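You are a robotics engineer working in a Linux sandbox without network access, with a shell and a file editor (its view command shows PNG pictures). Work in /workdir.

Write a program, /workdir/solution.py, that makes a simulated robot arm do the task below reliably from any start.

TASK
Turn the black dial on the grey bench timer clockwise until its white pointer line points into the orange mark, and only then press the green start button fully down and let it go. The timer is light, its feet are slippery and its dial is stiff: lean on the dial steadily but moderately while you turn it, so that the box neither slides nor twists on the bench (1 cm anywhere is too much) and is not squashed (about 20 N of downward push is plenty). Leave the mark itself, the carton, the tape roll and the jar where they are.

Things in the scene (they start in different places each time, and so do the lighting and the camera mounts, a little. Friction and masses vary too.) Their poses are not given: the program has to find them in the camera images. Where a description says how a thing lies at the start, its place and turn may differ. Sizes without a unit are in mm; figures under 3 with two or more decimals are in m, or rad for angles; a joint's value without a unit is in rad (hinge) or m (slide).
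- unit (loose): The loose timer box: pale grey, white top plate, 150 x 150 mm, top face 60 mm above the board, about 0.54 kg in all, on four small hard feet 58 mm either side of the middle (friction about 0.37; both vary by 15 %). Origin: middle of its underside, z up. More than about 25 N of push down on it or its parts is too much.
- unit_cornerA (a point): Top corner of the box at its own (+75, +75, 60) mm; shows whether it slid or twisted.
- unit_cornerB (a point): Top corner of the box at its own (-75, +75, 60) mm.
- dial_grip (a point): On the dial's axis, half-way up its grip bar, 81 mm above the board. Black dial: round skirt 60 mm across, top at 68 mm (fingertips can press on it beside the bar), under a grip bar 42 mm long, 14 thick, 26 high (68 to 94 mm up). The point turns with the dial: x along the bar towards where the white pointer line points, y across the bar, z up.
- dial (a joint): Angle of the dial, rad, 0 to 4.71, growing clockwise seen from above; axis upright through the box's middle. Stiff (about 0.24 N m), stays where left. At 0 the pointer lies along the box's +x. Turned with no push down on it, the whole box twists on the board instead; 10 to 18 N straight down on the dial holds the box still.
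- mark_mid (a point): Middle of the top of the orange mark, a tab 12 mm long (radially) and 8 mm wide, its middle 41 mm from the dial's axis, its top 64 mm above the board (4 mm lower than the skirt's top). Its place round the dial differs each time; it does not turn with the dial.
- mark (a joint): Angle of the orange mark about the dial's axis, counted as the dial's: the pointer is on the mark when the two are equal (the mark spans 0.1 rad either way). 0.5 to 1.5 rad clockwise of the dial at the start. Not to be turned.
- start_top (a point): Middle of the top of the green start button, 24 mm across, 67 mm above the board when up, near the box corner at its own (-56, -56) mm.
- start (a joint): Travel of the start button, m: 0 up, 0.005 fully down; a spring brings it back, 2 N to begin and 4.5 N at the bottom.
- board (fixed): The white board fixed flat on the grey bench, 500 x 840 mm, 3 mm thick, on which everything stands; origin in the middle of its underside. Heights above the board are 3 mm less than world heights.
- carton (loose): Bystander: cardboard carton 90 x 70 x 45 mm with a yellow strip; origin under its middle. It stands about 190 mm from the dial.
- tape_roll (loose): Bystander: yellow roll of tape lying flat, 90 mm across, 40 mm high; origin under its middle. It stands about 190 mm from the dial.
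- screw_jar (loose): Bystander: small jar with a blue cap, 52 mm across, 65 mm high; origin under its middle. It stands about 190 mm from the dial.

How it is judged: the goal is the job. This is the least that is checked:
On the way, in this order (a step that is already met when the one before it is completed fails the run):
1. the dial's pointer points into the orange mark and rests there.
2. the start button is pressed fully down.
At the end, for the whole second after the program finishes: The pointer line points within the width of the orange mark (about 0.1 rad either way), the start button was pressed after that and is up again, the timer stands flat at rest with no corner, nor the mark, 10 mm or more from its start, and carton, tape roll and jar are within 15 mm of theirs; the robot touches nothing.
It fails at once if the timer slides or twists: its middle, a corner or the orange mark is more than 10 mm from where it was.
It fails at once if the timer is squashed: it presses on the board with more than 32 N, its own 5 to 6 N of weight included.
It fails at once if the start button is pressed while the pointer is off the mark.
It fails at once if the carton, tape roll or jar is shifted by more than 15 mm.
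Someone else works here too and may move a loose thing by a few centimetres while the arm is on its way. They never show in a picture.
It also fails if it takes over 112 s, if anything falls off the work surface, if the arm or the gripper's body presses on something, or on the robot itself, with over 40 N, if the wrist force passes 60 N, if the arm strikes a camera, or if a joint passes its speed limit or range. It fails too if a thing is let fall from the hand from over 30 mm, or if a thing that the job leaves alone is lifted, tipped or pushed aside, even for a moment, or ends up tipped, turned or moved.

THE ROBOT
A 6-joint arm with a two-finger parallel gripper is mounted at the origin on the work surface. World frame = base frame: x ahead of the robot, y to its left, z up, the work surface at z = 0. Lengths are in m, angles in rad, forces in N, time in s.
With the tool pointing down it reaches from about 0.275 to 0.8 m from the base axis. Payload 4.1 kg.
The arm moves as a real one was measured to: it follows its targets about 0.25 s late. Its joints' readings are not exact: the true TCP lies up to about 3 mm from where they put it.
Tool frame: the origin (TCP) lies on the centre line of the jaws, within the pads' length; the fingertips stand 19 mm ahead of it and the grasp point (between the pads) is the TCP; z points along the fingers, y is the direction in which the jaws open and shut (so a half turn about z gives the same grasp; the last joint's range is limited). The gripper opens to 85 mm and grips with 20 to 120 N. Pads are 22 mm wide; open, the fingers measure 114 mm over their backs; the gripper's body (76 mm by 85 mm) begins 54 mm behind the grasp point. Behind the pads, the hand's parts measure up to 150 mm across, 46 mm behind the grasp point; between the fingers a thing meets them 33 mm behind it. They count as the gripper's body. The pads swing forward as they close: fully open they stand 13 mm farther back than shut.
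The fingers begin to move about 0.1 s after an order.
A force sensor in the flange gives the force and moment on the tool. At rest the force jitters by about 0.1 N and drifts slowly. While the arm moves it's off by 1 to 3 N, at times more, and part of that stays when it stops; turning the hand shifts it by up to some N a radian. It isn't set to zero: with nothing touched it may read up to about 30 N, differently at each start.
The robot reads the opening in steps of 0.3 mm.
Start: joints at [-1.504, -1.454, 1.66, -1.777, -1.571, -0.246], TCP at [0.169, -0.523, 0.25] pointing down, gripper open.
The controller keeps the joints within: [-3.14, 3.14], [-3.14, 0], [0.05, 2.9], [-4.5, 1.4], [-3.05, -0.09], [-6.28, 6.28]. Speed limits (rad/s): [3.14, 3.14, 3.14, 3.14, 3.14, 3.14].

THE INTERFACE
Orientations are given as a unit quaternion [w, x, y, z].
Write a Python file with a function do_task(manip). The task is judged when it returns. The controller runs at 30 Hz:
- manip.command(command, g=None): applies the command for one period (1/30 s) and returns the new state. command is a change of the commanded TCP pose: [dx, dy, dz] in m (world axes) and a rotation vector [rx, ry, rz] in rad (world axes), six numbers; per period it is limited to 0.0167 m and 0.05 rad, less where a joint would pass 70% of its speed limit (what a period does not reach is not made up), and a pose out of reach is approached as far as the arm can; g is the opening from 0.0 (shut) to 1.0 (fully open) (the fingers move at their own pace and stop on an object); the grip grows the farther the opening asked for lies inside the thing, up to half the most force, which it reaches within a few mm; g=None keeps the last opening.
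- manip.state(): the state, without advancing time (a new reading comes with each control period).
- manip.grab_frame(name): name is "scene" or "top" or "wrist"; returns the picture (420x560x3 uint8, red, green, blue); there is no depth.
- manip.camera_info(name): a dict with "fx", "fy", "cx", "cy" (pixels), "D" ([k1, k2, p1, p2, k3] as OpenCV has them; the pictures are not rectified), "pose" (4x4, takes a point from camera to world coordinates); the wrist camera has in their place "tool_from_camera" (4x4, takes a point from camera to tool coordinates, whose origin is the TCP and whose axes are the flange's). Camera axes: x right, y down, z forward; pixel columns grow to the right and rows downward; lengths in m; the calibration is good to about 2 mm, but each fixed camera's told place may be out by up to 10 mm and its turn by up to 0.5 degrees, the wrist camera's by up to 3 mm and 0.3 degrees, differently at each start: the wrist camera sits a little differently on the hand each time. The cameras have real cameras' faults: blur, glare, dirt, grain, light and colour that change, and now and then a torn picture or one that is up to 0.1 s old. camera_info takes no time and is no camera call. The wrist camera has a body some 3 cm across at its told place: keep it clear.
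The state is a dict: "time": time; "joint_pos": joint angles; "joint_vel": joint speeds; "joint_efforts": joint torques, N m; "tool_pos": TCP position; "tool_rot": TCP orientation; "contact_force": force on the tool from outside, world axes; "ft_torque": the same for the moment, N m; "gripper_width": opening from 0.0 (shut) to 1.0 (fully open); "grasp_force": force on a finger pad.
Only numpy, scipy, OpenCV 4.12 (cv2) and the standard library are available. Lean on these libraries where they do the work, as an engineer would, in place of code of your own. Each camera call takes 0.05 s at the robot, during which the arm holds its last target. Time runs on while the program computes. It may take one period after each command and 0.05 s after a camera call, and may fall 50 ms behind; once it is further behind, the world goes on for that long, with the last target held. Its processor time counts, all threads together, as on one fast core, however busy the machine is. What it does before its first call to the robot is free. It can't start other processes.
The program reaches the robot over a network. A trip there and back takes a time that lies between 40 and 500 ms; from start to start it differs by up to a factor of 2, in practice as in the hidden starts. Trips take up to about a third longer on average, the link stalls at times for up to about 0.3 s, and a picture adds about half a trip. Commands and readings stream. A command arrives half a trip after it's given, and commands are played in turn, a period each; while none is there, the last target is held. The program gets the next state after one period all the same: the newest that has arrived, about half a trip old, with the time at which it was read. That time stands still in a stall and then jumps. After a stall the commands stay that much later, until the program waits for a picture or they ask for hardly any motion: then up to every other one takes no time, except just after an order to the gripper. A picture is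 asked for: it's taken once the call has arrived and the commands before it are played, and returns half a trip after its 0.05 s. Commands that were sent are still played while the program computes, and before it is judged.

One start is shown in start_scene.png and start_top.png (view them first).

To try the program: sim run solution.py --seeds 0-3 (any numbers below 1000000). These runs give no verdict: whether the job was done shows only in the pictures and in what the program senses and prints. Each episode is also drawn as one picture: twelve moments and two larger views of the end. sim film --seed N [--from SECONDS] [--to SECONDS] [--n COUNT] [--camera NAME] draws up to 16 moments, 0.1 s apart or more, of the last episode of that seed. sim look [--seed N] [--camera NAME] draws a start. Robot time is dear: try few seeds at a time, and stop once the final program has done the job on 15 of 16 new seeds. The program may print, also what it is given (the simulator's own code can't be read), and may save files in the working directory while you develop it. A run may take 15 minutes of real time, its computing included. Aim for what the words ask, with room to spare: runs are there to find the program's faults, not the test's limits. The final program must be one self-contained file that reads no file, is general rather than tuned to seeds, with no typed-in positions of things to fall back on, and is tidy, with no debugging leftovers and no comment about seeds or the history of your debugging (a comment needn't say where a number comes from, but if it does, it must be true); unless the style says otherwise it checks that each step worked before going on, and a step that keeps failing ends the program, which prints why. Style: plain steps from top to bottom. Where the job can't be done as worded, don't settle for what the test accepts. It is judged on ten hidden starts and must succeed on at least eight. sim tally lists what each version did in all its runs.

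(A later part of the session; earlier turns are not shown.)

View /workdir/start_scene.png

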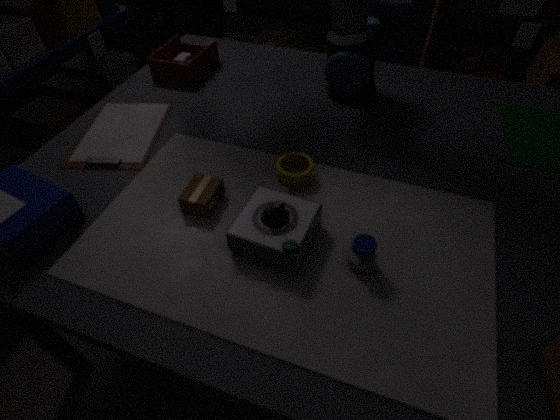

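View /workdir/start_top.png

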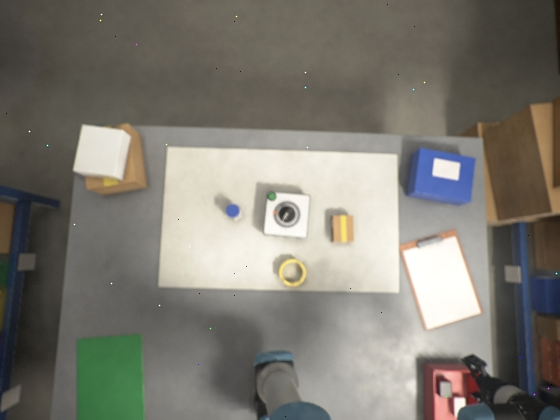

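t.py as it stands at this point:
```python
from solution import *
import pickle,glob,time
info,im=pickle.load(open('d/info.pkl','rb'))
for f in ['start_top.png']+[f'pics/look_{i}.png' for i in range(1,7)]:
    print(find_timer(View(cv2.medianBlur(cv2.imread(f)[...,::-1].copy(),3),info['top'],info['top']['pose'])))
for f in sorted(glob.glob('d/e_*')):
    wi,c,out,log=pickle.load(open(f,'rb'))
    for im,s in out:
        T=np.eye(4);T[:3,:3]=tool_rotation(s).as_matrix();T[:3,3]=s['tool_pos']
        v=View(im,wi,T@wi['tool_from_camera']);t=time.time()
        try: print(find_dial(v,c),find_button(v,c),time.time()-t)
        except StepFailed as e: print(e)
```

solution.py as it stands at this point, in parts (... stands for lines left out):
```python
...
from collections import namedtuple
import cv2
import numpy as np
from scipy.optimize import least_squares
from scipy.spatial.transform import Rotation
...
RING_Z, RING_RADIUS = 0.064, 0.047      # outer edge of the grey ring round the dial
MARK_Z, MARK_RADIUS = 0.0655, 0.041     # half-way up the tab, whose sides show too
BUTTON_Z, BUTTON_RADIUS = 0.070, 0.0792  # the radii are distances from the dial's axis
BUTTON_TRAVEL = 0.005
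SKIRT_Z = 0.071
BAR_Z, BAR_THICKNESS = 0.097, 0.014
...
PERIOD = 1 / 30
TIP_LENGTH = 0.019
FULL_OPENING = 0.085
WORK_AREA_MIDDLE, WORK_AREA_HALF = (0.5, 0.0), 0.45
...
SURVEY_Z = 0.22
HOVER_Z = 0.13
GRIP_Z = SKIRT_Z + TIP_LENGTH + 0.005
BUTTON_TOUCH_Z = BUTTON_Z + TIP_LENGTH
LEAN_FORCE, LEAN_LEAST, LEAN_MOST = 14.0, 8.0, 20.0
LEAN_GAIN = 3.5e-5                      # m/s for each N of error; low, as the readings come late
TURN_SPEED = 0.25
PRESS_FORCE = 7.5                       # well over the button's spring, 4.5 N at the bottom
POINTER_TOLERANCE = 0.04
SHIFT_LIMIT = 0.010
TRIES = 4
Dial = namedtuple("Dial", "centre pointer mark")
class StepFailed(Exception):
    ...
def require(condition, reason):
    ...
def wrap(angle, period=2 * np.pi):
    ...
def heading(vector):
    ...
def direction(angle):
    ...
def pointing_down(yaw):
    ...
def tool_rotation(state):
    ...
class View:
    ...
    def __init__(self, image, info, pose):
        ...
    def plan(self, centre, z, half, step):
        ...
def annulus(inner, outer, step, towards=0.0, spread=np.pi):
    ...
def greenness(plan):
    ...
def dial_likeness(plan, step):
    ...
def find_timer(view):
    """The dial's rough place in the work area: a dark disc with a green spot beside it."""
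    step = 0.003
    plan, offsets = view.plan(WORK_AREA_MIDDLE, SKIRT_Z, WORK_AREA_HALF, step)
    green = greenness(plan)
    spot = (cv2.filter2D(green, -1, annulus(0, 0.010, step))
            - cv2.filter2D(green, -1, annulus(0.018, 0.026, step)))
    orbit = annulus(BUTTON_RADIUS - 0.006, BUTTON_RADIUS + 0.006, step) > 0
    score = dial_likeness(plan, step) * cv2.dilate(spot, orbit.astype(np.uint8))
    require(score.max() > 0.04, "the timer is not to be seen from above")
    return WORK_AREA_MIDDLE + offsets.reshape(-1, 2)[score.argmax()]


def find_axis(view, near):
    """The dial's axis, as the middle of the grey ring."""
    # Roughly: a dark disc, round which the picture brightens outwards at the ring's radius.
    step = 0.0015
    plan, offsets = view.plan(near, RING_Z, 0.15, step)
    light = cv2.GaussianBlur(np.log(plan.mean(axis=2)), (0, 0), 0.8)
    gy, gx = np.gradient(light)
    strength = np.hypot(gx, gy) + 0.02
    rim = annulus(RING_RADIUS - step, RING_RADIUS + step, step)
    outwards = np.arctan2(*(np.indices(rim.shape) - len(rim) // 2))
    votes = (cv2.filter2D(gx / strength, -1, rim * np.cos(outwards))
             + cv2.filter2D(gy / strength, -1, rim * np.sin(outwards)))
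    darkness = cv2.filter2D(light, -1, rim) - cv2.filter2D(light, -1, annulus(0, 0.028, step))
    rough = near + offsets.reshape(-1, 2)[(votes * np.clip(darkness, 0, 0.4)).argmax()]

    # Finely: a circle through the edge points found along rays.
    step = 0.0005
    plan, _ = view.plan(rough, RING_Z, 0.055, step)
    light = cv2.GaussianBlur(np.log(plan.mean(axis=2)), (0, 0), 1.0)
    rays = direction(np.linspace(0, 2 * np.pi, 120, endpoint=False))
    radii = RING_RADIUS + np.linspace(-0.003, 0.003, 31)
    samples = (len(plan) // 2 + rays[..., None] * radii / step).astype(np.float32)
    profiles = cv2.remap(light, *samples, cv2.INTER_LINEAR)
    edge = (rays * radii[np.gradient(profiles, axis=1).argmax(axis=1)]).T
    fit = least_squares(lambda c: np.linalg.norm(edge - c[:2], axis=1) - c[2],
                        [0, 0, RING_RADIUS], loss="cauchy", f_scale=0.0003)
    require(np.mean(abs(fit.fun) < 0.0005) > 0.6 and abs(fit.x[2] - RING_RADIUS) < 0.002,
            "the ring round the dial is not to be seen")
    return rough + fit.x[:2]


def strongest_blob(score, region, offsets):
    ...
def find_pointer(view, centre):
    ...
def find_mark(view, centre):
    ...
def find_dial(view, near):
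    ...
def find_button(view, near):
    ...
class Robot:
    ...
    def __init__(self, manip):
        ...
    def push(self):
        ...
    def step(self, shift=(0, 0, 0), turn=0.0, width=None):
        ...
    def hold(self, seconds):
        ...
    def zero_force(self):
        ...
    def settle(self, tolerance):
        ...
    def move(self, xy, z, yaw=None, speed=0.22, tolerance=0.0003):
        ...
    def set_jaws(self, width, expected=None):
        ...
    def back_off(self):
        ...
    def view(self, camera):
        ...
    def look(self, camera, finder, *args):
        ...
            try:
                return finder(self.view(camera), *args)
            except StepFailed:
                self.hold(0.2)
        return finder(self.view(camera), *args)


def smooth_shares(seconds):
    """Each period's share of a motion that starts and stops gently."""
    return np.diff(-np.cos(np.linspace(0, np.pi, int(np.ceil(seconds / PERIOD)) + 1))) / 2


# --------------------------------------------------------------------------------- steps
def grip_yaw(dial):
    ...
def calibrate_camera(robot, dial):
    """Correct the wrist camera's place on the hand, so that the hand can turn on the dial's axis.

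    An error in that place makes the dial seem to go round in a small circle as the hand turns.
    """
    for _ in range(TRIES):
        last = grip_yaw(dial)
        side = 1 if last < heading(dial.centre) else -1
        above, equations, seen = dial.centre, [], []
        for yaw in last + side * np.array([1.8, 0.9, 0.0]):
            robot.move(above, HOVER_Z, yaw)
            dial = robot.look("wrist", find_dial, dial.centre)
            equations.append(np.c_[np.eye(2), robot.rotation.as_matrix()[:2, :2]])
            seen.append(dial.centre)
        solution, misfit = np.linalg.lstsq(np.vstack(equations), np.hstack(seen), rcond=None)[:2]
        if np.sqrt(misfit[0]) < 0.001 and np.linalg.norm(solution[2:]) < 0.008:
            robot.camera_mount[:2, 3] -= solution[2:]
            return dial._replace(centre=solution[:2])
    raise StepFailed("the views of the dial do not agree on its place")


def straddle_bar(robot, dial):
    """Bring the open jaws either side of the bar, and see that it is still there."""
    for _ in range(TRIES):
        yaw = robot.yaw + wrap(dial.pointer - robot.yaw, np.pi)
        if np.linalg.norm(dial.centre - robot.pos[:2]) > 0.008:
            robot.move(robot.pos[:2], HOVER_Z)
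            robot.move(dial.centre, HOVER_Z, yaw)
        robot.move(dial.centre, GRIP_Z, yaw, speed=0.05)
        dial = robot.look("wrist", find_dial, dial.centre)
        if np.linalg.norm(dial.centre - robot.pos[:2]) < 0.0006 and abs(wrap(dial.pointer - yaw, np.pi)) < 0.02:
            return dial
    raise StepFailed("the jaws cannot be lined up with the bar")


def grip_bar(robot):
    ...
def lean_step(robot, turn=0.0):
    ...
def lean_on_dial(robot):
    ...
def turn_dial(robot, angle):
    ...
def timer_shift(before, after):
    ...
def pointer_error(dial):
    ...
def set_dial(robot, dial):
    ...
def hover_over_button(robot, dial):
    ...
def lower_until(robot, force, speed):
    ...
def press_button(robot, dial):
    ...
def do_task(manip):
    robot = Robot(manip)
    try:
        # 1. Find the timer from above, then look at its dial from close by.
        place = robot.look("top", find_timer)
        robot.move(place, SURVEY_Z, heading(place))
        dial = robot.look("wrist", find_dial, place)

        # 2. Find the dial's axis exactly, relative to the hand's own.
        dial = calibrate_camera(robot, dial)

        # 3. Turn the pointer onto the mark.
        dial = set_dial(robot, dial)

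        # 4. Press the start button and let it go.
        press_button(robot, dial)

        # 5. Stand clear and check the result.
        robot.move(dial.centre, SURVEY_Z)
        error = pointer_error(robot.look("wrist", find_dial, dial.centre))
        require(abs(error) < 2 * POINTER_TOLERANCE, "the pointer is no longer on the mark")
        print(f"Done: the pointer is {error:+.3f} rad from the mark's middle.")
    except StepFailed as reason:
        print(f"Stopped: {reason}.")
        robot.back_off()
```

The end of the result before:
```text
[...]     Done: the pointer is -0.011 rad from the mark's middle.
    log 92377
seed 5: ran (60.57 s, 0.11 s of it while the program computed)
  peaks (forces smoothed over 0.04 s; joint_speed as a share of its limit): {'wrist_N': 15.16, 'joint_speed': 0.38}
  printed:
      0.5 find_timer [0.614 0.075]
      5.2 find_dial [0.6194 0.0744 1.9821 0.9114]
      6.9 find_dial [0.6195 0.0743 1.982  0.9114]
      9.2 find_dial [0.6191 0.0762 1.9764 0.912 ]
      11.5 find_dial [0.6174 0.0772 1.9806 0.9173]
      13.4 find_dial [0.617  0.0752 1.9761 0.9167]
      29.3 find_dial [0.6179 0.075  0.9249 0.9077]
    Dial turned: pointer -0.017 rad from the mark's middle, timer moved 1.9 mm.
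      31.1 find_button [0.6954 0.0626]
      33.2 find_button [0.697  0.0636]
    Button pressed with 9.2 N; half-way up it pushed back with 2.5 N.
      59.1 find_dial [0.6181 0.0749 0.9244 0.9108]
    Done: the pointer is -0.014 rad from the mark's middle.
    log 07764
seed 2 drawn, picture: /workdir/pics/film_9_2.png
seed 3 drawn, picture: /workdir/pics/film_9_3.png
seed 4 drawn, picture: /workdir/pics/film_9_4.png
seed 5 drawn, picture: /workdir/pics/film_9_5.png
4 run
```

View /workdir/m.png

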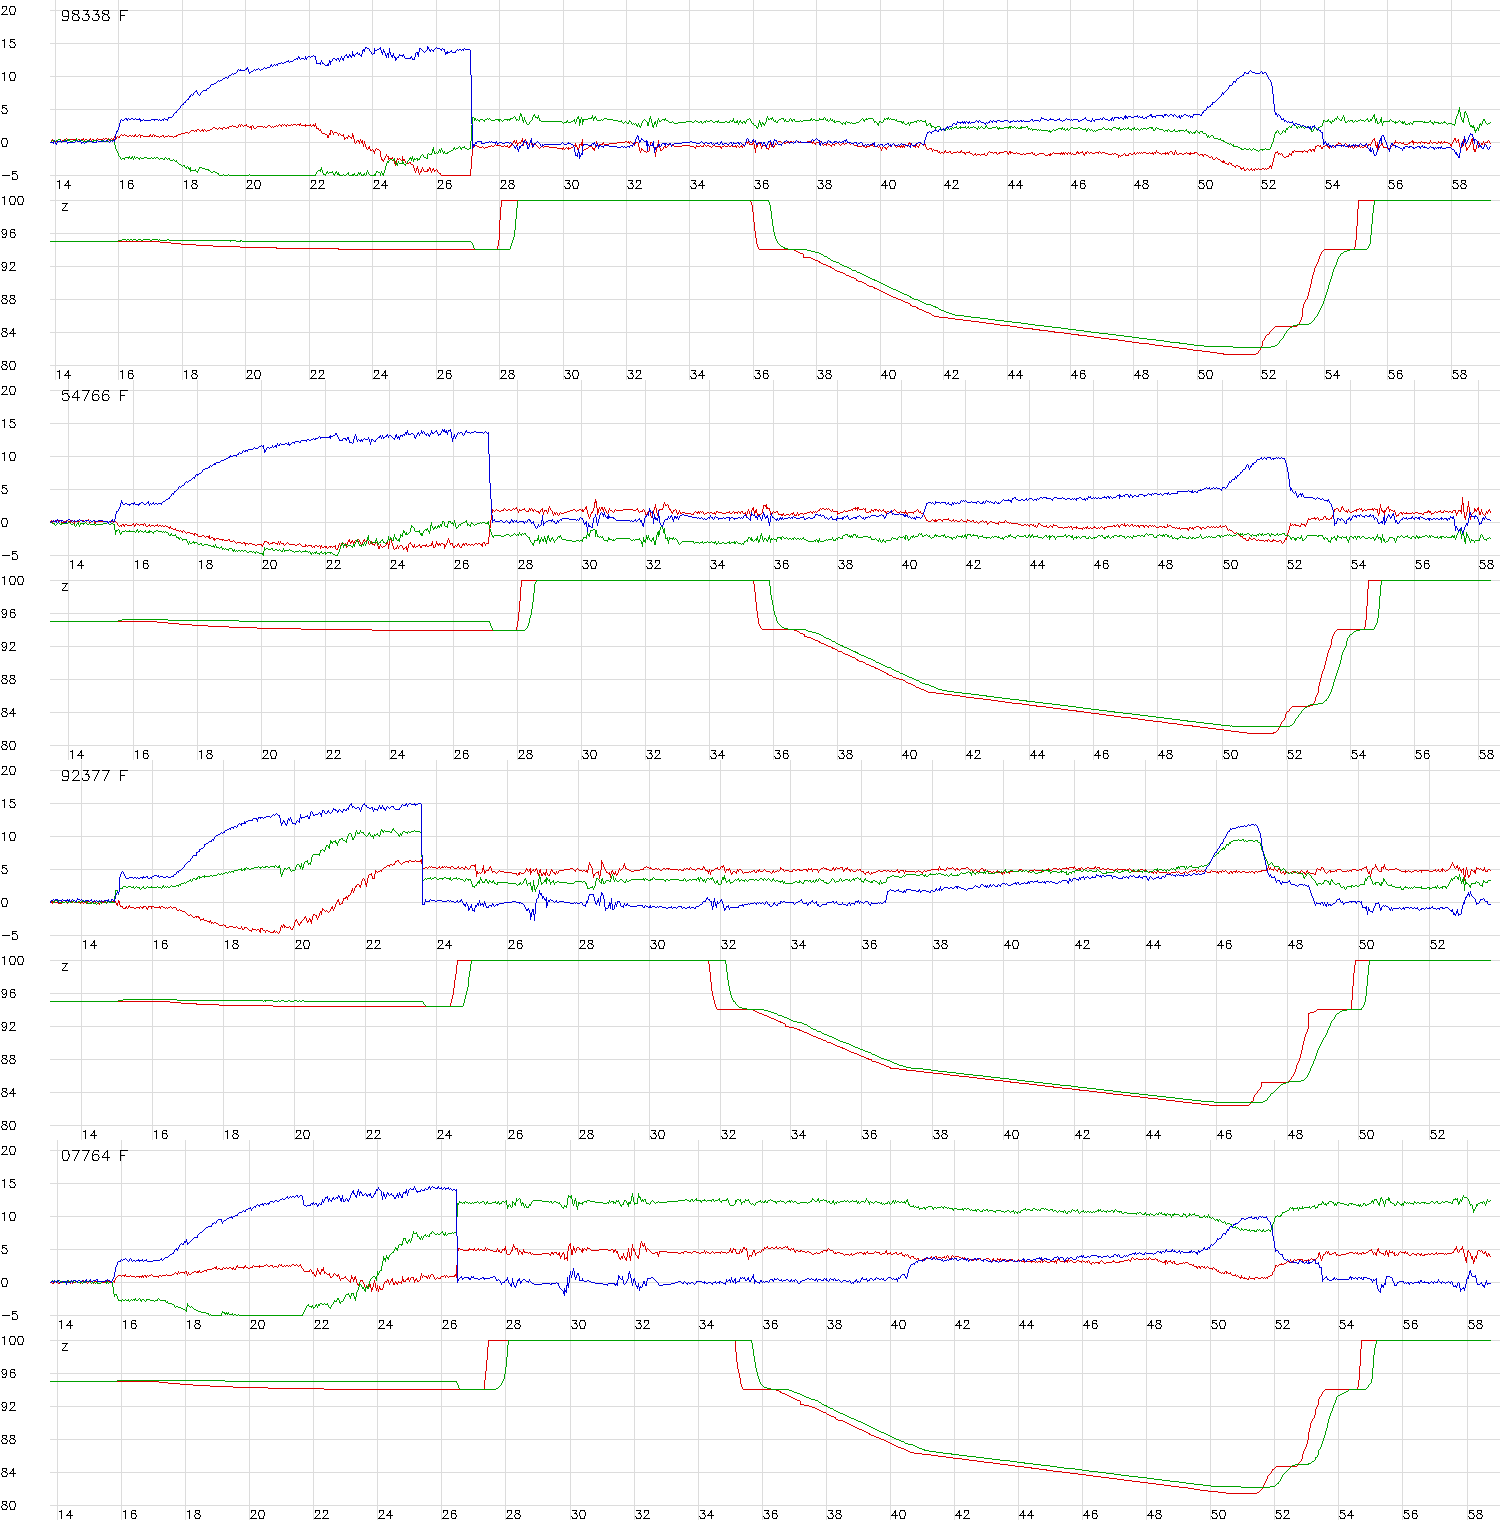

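```bash
cd /workdir; for s in $(seq 10 33); do sim look --seed $s --camera top; done | awk '{print $2}' > looks.txt
cat > t.py <<'E'
from solution import *
import solution,pickle,glob
info,im=pickle.load(open('d/info.pkl','rb'));T=[]
for f in open('looks.txt').read().split():
    v=View(cv2.medianBlur(cv2.imread(f)[...,::-1].copy(),3),info['top'],info['top']['pose'])
    try: c=find_timer(v)
    except StepFailed as e: print(f,e); c=(.6,0)
    print(np.round(c,2),end=' ');T.append(v.plan(c,.07,.25,.002)[0]-8)
cv2.imwrite('m.png',np.vstack([np.hstack(T[i:i+6]) for i in range(0,24,6)])[...,::-1].astype('u1'));print()
rng=np.random.default_rng(0)
def glare(i):
    y,x=np.mgrid[:420,:560];return i+120*np.exp(-((x-rng.uniform(200,360))**2+(y-rng.uniform(150,300))**2)/2/70**2)[...,None]
D=dict(dark=lambda i:i*.4+rng.normal(0,4,i.shape),blur=lambda i:cv2.GaussianBlur(i,(0,0),2),bright=lambda i:i*2.2,warm=lambda i:i*[1.25,1,.75],cool=lambda i:i*[.75,1,1.25],glare=glare)
R={k:[] for k in D}
for f in sorted(glob.glob('d/r_*')):
    log,pics,wi,ti=pickle.load(open(f,'rb'))
    S=[l[2] for l in log if l[2]['gripper_width']<.05 and l[2]['tool_pos'][2]<.093]
    z=np.array([s['tool_pos'][2] for s in S]);F=np.array([s['contact_force'][2] for s in S]);F-=F[:20].mean()
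    i=np.argmax(F>1.2);print(f,'touch',z[i-1].round(5),'travel',(z[i-1]-z.min()).round(5))
    for n,im,pose,a in pics[1:]:
        fn=getattr(solution,n); r0=np.hstack(fn(View(im,wi,pose),*a))
        for k,d in D.items():
            try: e=abs(wrap(np.hstack(fn(View(np.clip(d(im.astype(float)),0,255).astype('u1'),wi,pose),*a))-r0));R[k].append(np.r_[e,0,0][:4])
            except StepFailed as e: print('   ',k,e)
for k in R: print(k,len(R[k]),np.max(R[k],0).round(4))
E
python3 t.py | uniq -c
```

View /workdir/m.png

View /workdir/pics/film_9_5.png

```text
      1 [0.61 0.03] /workdir/pics/look_10.png the timer is not to be seen from above
      1 [0.6 0. ] [0.6  0.13] [0.64 0.1 ] [0.62 0.05] [0.56 0.18] [ 0.56 -0.05] [ 0.53 -0.13] [0.56 0.03] [0.55 0.18] [0.56 0.02] [0.57 0.11] [ 0.56 -0.  ] [ 0.54 -0.02] [ 0.6 -0.1] [ 0.59 -0.17] [ 0.62 -0.17] [ 0.58 -0.03] [0.58 0.12] [0.61 0.06] [0.57 0.07] [ 0.56 -0.16] [0.56 0.17] [ 0.52 -0.04] 
      1 d/r_04741.pkl touch 0.08744 travel 0.00519
      1     glare the ring round the dial is not to be seen
      1 d/r_07764.pkl touch 0.08741 travel 0.00525
      1 d/r_54766.pkl touch 0.08741 travel 0.00522
      1 d/r_92377.pkl touch 0.08789 travel 0.0052
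      1 d/r_98338.pkl touch 0.08738 travel 0.00525
      2     glare the ring round the dial is not to be seen
      1 dark 44 [0.0003 0.0003 0.006  0.0042]
      1 blur 44 [0.0002 0.0002 0.0054 0.0044]
      1 bright 44 [0.0001 0.0001 0.0031 0.0143]
      1 warm 44 [0.0002 0.0003 0.004  0.0026]
      1 cool 44 [0.0002 0.0003 0.0036 0.0025]
      1 glare 41 [0.0004 0.0005 0.0068 0.007 ]
```

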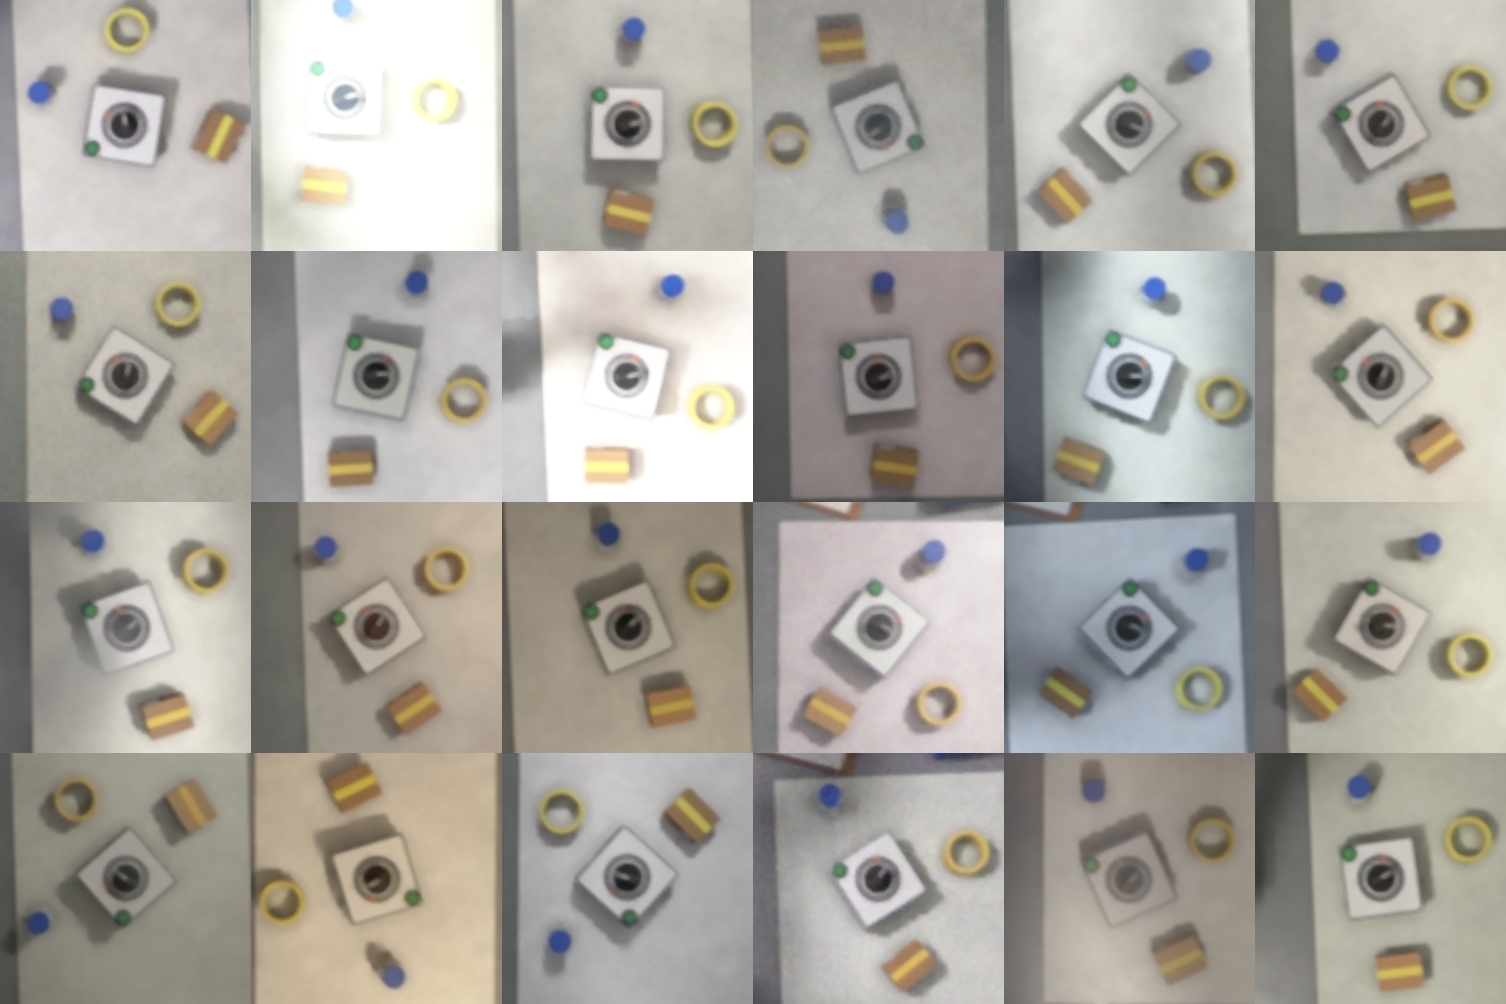

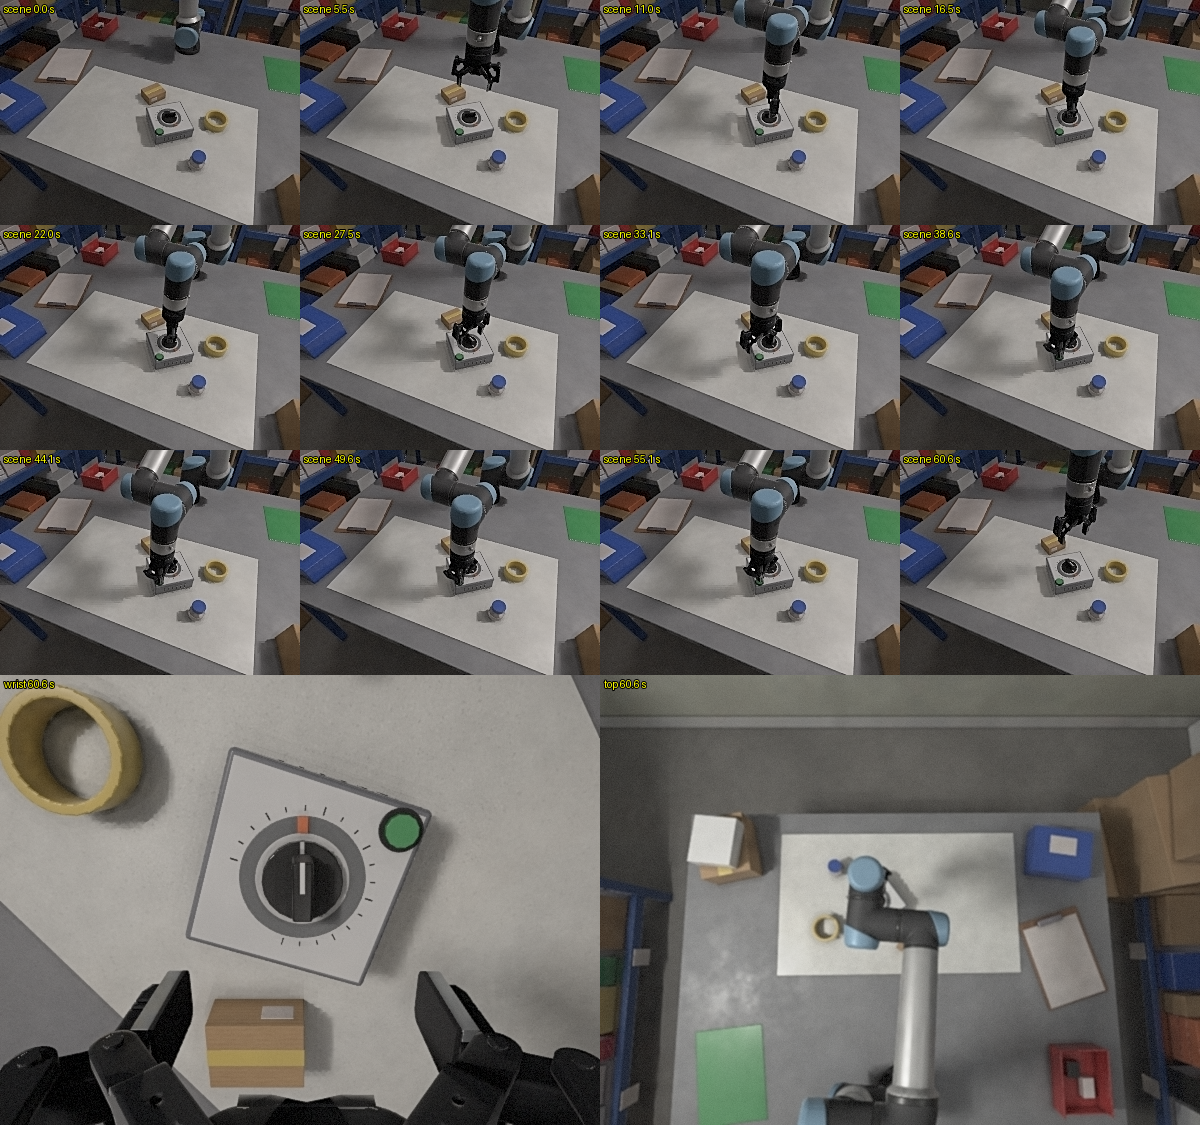

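```bash
cd /workdir; python3 - <<'E'
s=open('solution.py').read()
s=s.replace("score.max() > 0.04","score.max() > 0.004")
s=s.replace("votes * np.clip(darkness, 0, 0.4)","votes * (1 + np.clip(darkness, -0.4, 0.4))")
a=s.index("    def view");b=s.index("def smooth_shares")
s=s[:a]+'''    def look_from_top(self, finder):
        """Run a finder on a picture from the top camera, and on further ones if it fails."""
        info = self.manip.camera_info("top")
        for _ in range(TRIES):
            try:
                return finder(View(cv2.medianBlur(self.manip.grab_frame("top"), 3), info, info["pose"]))
            except StepFailed as reason:
                failure = reason
                self.hold(0.5)
        raise failure

    def wrist_view(self):
        tool = np.eye(4)
        tool[:3, :3], tool[:3, 3] = self.rotation.as_matrix(), self.pos
        return View(self.manip.grab_frame("wrist"), self.manip.camera_info("wrist"), tool @ self.camera_mount)

    def look(self, finder, near):
        """Run a finder on a wrist picture. If it keeps failing, look round any dirt or glare."""
        home = self.pos
        for aside in (None, None, (0.02, 0, 0.03), (-0.015, 0.02, 0.05), (-0.015, -0.02, 0.07)):
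            if aside:
                self.move(home[:2] + aside[:2], home[2] + aside[2], speed=0.1)
            view = self.wrist_view()
            if aside:
                self.move(home[:2], home[2], speed=0.1)
            try:
                return finder(view, near)
            except StepFailed as reason:
                failure = reason
        raise failure


'''+s[b:]
s=s.replace('look("wrist", ','look(').replace('look("top", ','look_from_top(')
open('solution.py','w').write(s)
E
python3 t.py | uniq -c
cat > t2.py <<'E'
import pickle
s=open('solution.py').read().replace('    require(score.max() >','    s2=score.copy();cv2.circle(s2,cv2.minMaxLoc(score)[3],20,0,-1);print("%.3f/%.3f"%(score.max(),s2.max()),end="  ")\n    require(score.max() >')
exec(s)
info,im=pickle.load(open('d/info.pkl','rb'))
for f in open('looks.txt').read().split(): find_timer(View(cv2.medianBlur(cv2.imread(f)[...,::-1].copy(),3),info['top'],info['top']['pose']))
E
python3 t2.py; sed -n 1,45p solution.py
```

```text
      1 [0.61 0.03] [ 0.54 -0.05] [0.6  0.13] [0.64 0.1 ] [0.62 0.05] [0.56 0.18] [ 0.56 -0.05] [ 0.53 -0.13] [0.56 0.03] [0.55 0.18] [0.56 0.02] [0.57 0.11] [ 0.56 -0.  ] [ 0.54 -0.02] [ 0.6 -0.1] [ 0.59 -0.17] [ 0.62 -0.17] [ 0.58 -0.03] [0.58 0.12] [0.61 0.06] [0.57 0.07] [ 0.56 -0.16] [0.56 0.17] [ 0.52 -0.04] 
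      1 d/r_04741.pkl touch 0.08744 travel 0.00519
      1 d/r_07764.pkl touch 0.08741 travel 0.00525
      1 d/r_54766.pkl touch 0.08741 travel 0.00522
      1 d/r_92377.pkl touch 0.08789 travel 0.0052
      1 d/r_98338.pkl touch 0.08738 travel 0.00525
      1 dark 44 [0.0003 0.0003 0.006  0.0042]
      1 blur 44 [0.0002 0.0002 0.0054 0.0044]
      1 bright 44 [0.0001 0.0001 0.0031 0.0143]
      1 warm 44 [0.0002 0.0003 0.004  0.0026]
      1 cool 44 [0.0002 0.0003 0.0036 0.0025]
      1 glare 44 [0.0004 0.0005 0.0068 0.0067]
0.301/0.042  0.030/0.009  0.396/0.051  0.119/0.018  0.235/0.037  0.326/0.017  0.341/0.059  0.365/0.017  0.252/0.011  0.368/0.017  0.281/0.031  0.345/0.054  0.175/0.029  0.278/0.022  0.578/0.086  0.181/0.066  0.275/0.011  0.374/0.065  0.283/0.030  0.310/0.012  0.278/0.041  0.292/0.024  0.079/0.021  0.416/0.028  """Turn the bench timer's dial onto the orange mark, then press its start button.

Lengths are in m, forces in N and angles in rad. Heights are world heights. Headings and
yaws grow anticlockwise seen from above, so a clockwise turn lowers them.
"""
from collections import namedtuple

import cv2
import numpy as np
from scipy.optimize import least_squares
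from scipy.spatial.transform import Rotation

cv2.setNumThreads(1)

# The timer.
RING_Z, RING_RADIUS = 0.064, 0.047      # outer edge of the grey ring round the dial
MARK_Z, MARK_RADIUS = 0.0655, 0.041     # half-way up the tab, whose sides show too
BUTTON_Z, BUTTON_RADIUS = 0.070, 0.0792  # the radii are distances from the dial's axis
BUTTON_TRAVEL = 0.005
SKIRT_Z = 0.071
BAR_Z, BAR_THICKNESS = 0.097, 0.014

# The robot.
PERIOD = 1 / 30
TIP_LENGTH = 0.019
FULL_OPENING = 0.085
WORK_AREA_MIDDLE, WORK_AREA_HALF = (0.5, 0.0), 0.45

# Heights of the TCP.
SURVEY_Z = 0.22
HOVER_Z = 0.13
GRIP_Z = SKIRT_Z + TIP_LENGTH + 0.005
BUTTON_TOUCH_Z = BUTTON_Z + TIP_LENGTH

LEAN_FORCE, LEAN_LEAST, LEAN_MOST = 14.0, 8.0, 20.0
LEAN_GAIN = 3.5e-5                      # m/s for each N of error; low, as the readings come late
TURN_SPEED = 0.25
PRESS_FORCE = 7.5                       # well over the button's spring, 4.5 N at the bottom
POINTER_TOLERANCE = 0.04
SHIFT_LIMIT = 0.010
TRIES = 4

Dial = namedtuple("Dial", "centre pointer mark")
```

```bash
cd /workdir; sim run solution.py --seeds 100-105
```

```text
seed 100: ran (54.43 s)
  peaks (forces smoothed over 0.04 s; joint_speed as a share of its limit): {'wrist_N': 15.58, 'joint_speed': 0.38}
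  printed:
    Dial turned: pointer +0.012 rad from the mark's middle, timer moved 1.7 mm.
    Button pressed with 11.3 N; half-way up it pushed back with 3.6 N.
    Done: the pointer is +0.011 rad from the mark's middle.
seed 101: ran (65.54 s)
  peaks (forces smoothed over 0.04 s; joint_speed as a share of its limit): {'wrist_N': 15.09, 'joint_speed': 0.38}
  printed:
    Dial turned: pointer +0.003 rad from the mark's middle, timer moved 1.1 mm.
    Button pressed with 11.1 N; half-way up it pushed back with 3.8 N.
    Done: the pointer is +0.001 rad from the mark's middle.
seed 102: ran (61.08 s)
  peaks (forces smoothed over 0.04 s; joint_speed as a share of its limit): {'wrist_N': 16.78, 'joint_speed': 0.41}
  printed:
    Dial turned: pointer -0.004 rad from the mark's middle, timer moved 0.4 mm.
    Button pressed with 11.6 N; half-way up it pushed back with 3.4 N.
    Done: the pointer is -0.003 rad from the mark's middle.
seed 103: ran (57.76 s)
  peaks (forces smoothed over 0.04 s; joint_speed as a share of its limit): {'wrist_N': 15.96, 'joint_speed': 0.4}
  printed:
    Dial turned: pointer -0.020 rad from the mark's middle, timer moved 1.2 mm.
    Button pressed with 13.5 N; half-way up it pushed back with 3.4 N.
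    Done: the pointer is -0.021 rad from the mark's middle.
seed 104: ran (62.93 s)
  peaks (forces smoothed over 0.04 s; joint_speed as a share of its limit): {'wrist_N': 16.33, 'joint_speed': 0.39}
  printed:
    Dial turned: pointer -0.010 rad from the mark's middle, timer moved 1.4 mm.
    Button pressed with 10.8 N; half-way up it pushed back with 3.5 N.
    Done: the pointer is -0.014 rad from the mark's middle.
seed 105: ran (59.96 s)
  peaks (forces smoothed over 0.04 s; joint_speed as a share of its limit): {'wrist_N': 15.36, 'joint_speed': 0.38}
  printed:
    Dial turned: pointer -0.015 rad from the mark's middle, timer moved 0.9 mm.
    Button pressed with 10.4 N; half-way up it pushed back with 3.9 N.
    Done: the pointer is -0.015 rad from the mark's middle.
seed 100 drawn, picture: /workdir/pics/film_15_100.png
seed 101 drawn, picture: /workdir/pics/film_15_101.png
seed 102 drawn, picture: /workdir/pics/film_15_102.png
seed 103 drawn, picture: /workdir/pics/film_15_103.png
seed 104 drawn, picture: /workdir/pics/film_15_104.png
seed 105 drawn, picture: /workdir/pics/film_15_105.png
6 run
```

```bash
cd /workdir; sim run solution.py --seeds 106-110 | grep -v drawn
```

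```text
seed 106: ran (58.66 s)
  peaks (forces smoothed over 0.04 s; joint_speed as a share of its limit): {'wrist_N': 16.38, 'joint_speed': 0.4}
  printed:
    Dial turned: pointer -0.013 rad from the mark's middle, timer moved 1.9 mm.
    Button pressed with 12.9 N; half-way up it pushed back with 3.9 N.
    Done: the pointer is -0.014 rad from the mark's middle.
seed 107: ran (57.03 s)
  peaks (forces smoothed over 0.04 s; joint_speed as a share of its limit): {'wrist_N': 15.41, 'joint_speed': 0.4}
  printed:
    Dial turned: pointer -0.009 rad from the mark's middle, timer moved 1.5 mm.
    Button pressed with 11.7 N; half-way up it pushed back with 3.2 N.
    Done: the pointer is -0.009 rad from the mark's middle.
seed 108: ran (62.8 s)
  peaks (forces smoothed over 0.04 s; joint_speed as a share of its limit): {'wrist_N': 15.54, 'joint_speed': 0.38}
  printed:
    Dial turned: pointer +0.004 rad from the mark's middle, timer moved 1.8 mm.
    Button pressed with 12.5 N; half-way up it pushed back with 3.7 N.
    Done: the pointer is -0.002 rad from the mark's middle.
seed 109: ran (59.11 s)
  peaks (forces smoothed over 0.04 s; joint_speed as a share of its limit): {'wrist_N': 15.72, 'joint_speed': 0.41}
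  printed:
    Dial turned: pointer -0.011 rad from the mark's middle, timer moved 0.8 mm.
    Button pressed with 10.6 N; half-way up it pushed back with 3.5 N.
    Done: the pointer is -0.002 rad from the mark's middle.
seed 110: ran (63.51 s)
  peaks (forces smoothed over 0.04 s; joint_speed as a share of its limit): {'wrist_N': 16.42, 'joint_speed': 0.41}
  printed:
    Dial turned: pointer -0.013 rad from the mark's middle, timer moved 1.4 mm.
    Button pressed with 11.7 N; half-way up it pushed back with 3.5 N.
    Done: the pointer is -0.011 rad from the mark's middle.
5 run
```

```bash
cd /workdir; sim run solution.py --seeds 111-115 | grep -v drawn; sim tally; python3 -c "
import cv2,glob,numpy as np
T=[]
for s in range(100,116):
    i=cv2.imread(glob.glob(f'pics/film_*_{s}.png')[0])
    T.append(np.hstack([np.vstack([i[60:210,50:270],i[510:660,950:1170]]),cv2.resize(i[675:,75:525],(300,300))]))
cv2.imwrite('m.png',np.vstack([np.hstack(T[i:i+4]) for i in range(0,16,4)]))"
```

View /workdir/m.png

```text
seed 111: ran (63.95 s)
  peaks (forces smoothed over 0.04 s; joint_speed as a share of its limit): {'wrist_N': 14.75, 'joint_speed': 0.38}
  printed:
    Dial turned: pointer -0.003 rad from the mark's middle, timer moved 1.2 mm.
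    Button pressed with 10.6 N; half-way up it pushed back with 3.8 N.
    Done: the pointer is -0.001 rad from the mark's middle.
seed 112: ran (63.97 s)
  peaks (forces smoothed over 0.04 s; joint_speed as a share of its limit): {'wrist_N': 17.41, 'joint_speed': 0.36}
  printed:
    Dial turned: pointer -0.002 rad from the mark's middle, timer moved 1.6 mm.
    Button pressed with 12.7 N; half-way up it pushed back with 3.7 N.
    Done: the pointer is -0.009 rad from the mark's middle.
seed 113: ran (59.38 s)
  peaks (forces smoothed over 0.04 s; joint_speed as a share of its limit): {'wrist_N': 17.57, 'joint_speed': 0.41}
  printed:
    Dial turned: pointer -0.007 rad from the mark's middle, timer moved 0.8 mm.
    Button pressed with 12.4 N; half-way up it pushed back with 3.9 N.
    Done: the pointer is -0.002 rad from the mark's middle.
seed 114: ran (61.69 s)
  peaks (forces smoothed over 0.04 s; joint_speed as a share of its limit): {'wrist_N': 15.52, 'joint_speed': 0.39}
  printed:
    Dial turned: pointer -0.020 rad from the mark's middle, timer moved 0.4 mm.
    Button pressed with 11.0 N; half-way up it pushed back with 4.0 N.
    Done: the pointer is -0.013 rad from the mark's middle.
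seed 115: ran (62.27 s)
  peaks (forces smoothed over 0.04 s; joint_speed as a share of its limit): {'wrist_N': 16.69, 'joint_speed': 0.4}
  printed:
    Dial turned: pointer -0.012 rad from the mark's middle, timer moved 2.2 mm.
    Button pressed with 9.9 N; half-way up it pushed back with 3.0 N.
    Done: the pointer is -0.006 rad from the mark's middle.
5 run
version 1, p0.py: 1 runs, on seeds 1; peak wrist force 0 N, highest fall 0 mm, largest shift of a thing to be left alone 0 mm
version 2, p1.py: 3 runs, on seeds 1-3; peak wrist force 1 N, highest fall 0 mm, largest shift of a thing to be left alone 0 mm
version 3, dev.py: 1 runs, on seeds 1; peak wrist force 14 N, highest fall 0 mm, largest shift of a thing to be left alone 0 mm
version 4, dev.py: 4 runs, on seeds 2-5; peak wrist force 16 N, highest fall 0 mm, largest shift of a thing to be left alone 1 mm
version 5, solution.py as it stands: 16 runs, on seeds 100-115; peak wrist force 18 N, highest fall 0 mm, largest shift of a thing to be left alone 0 mm
```

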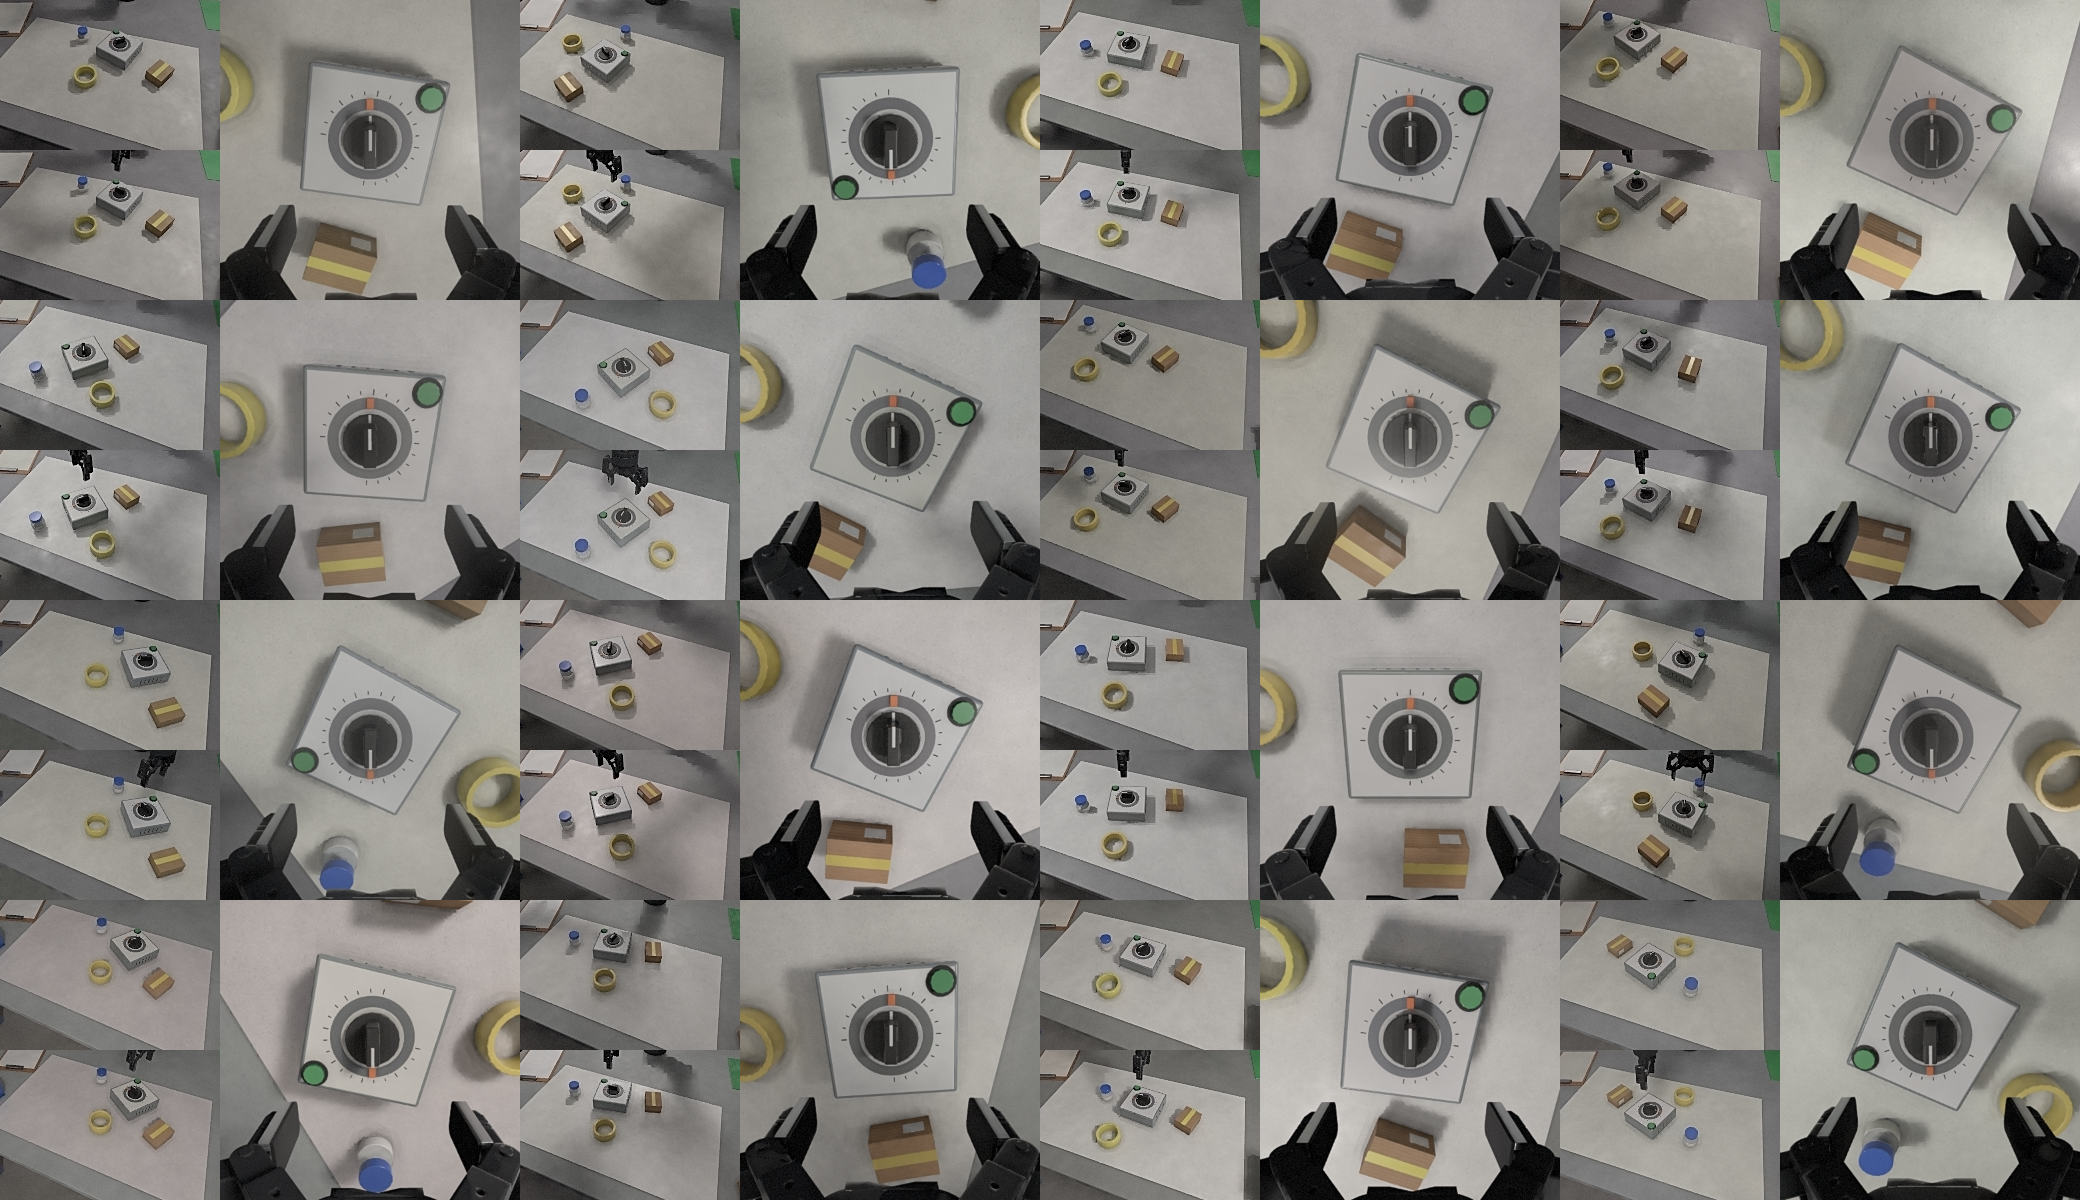

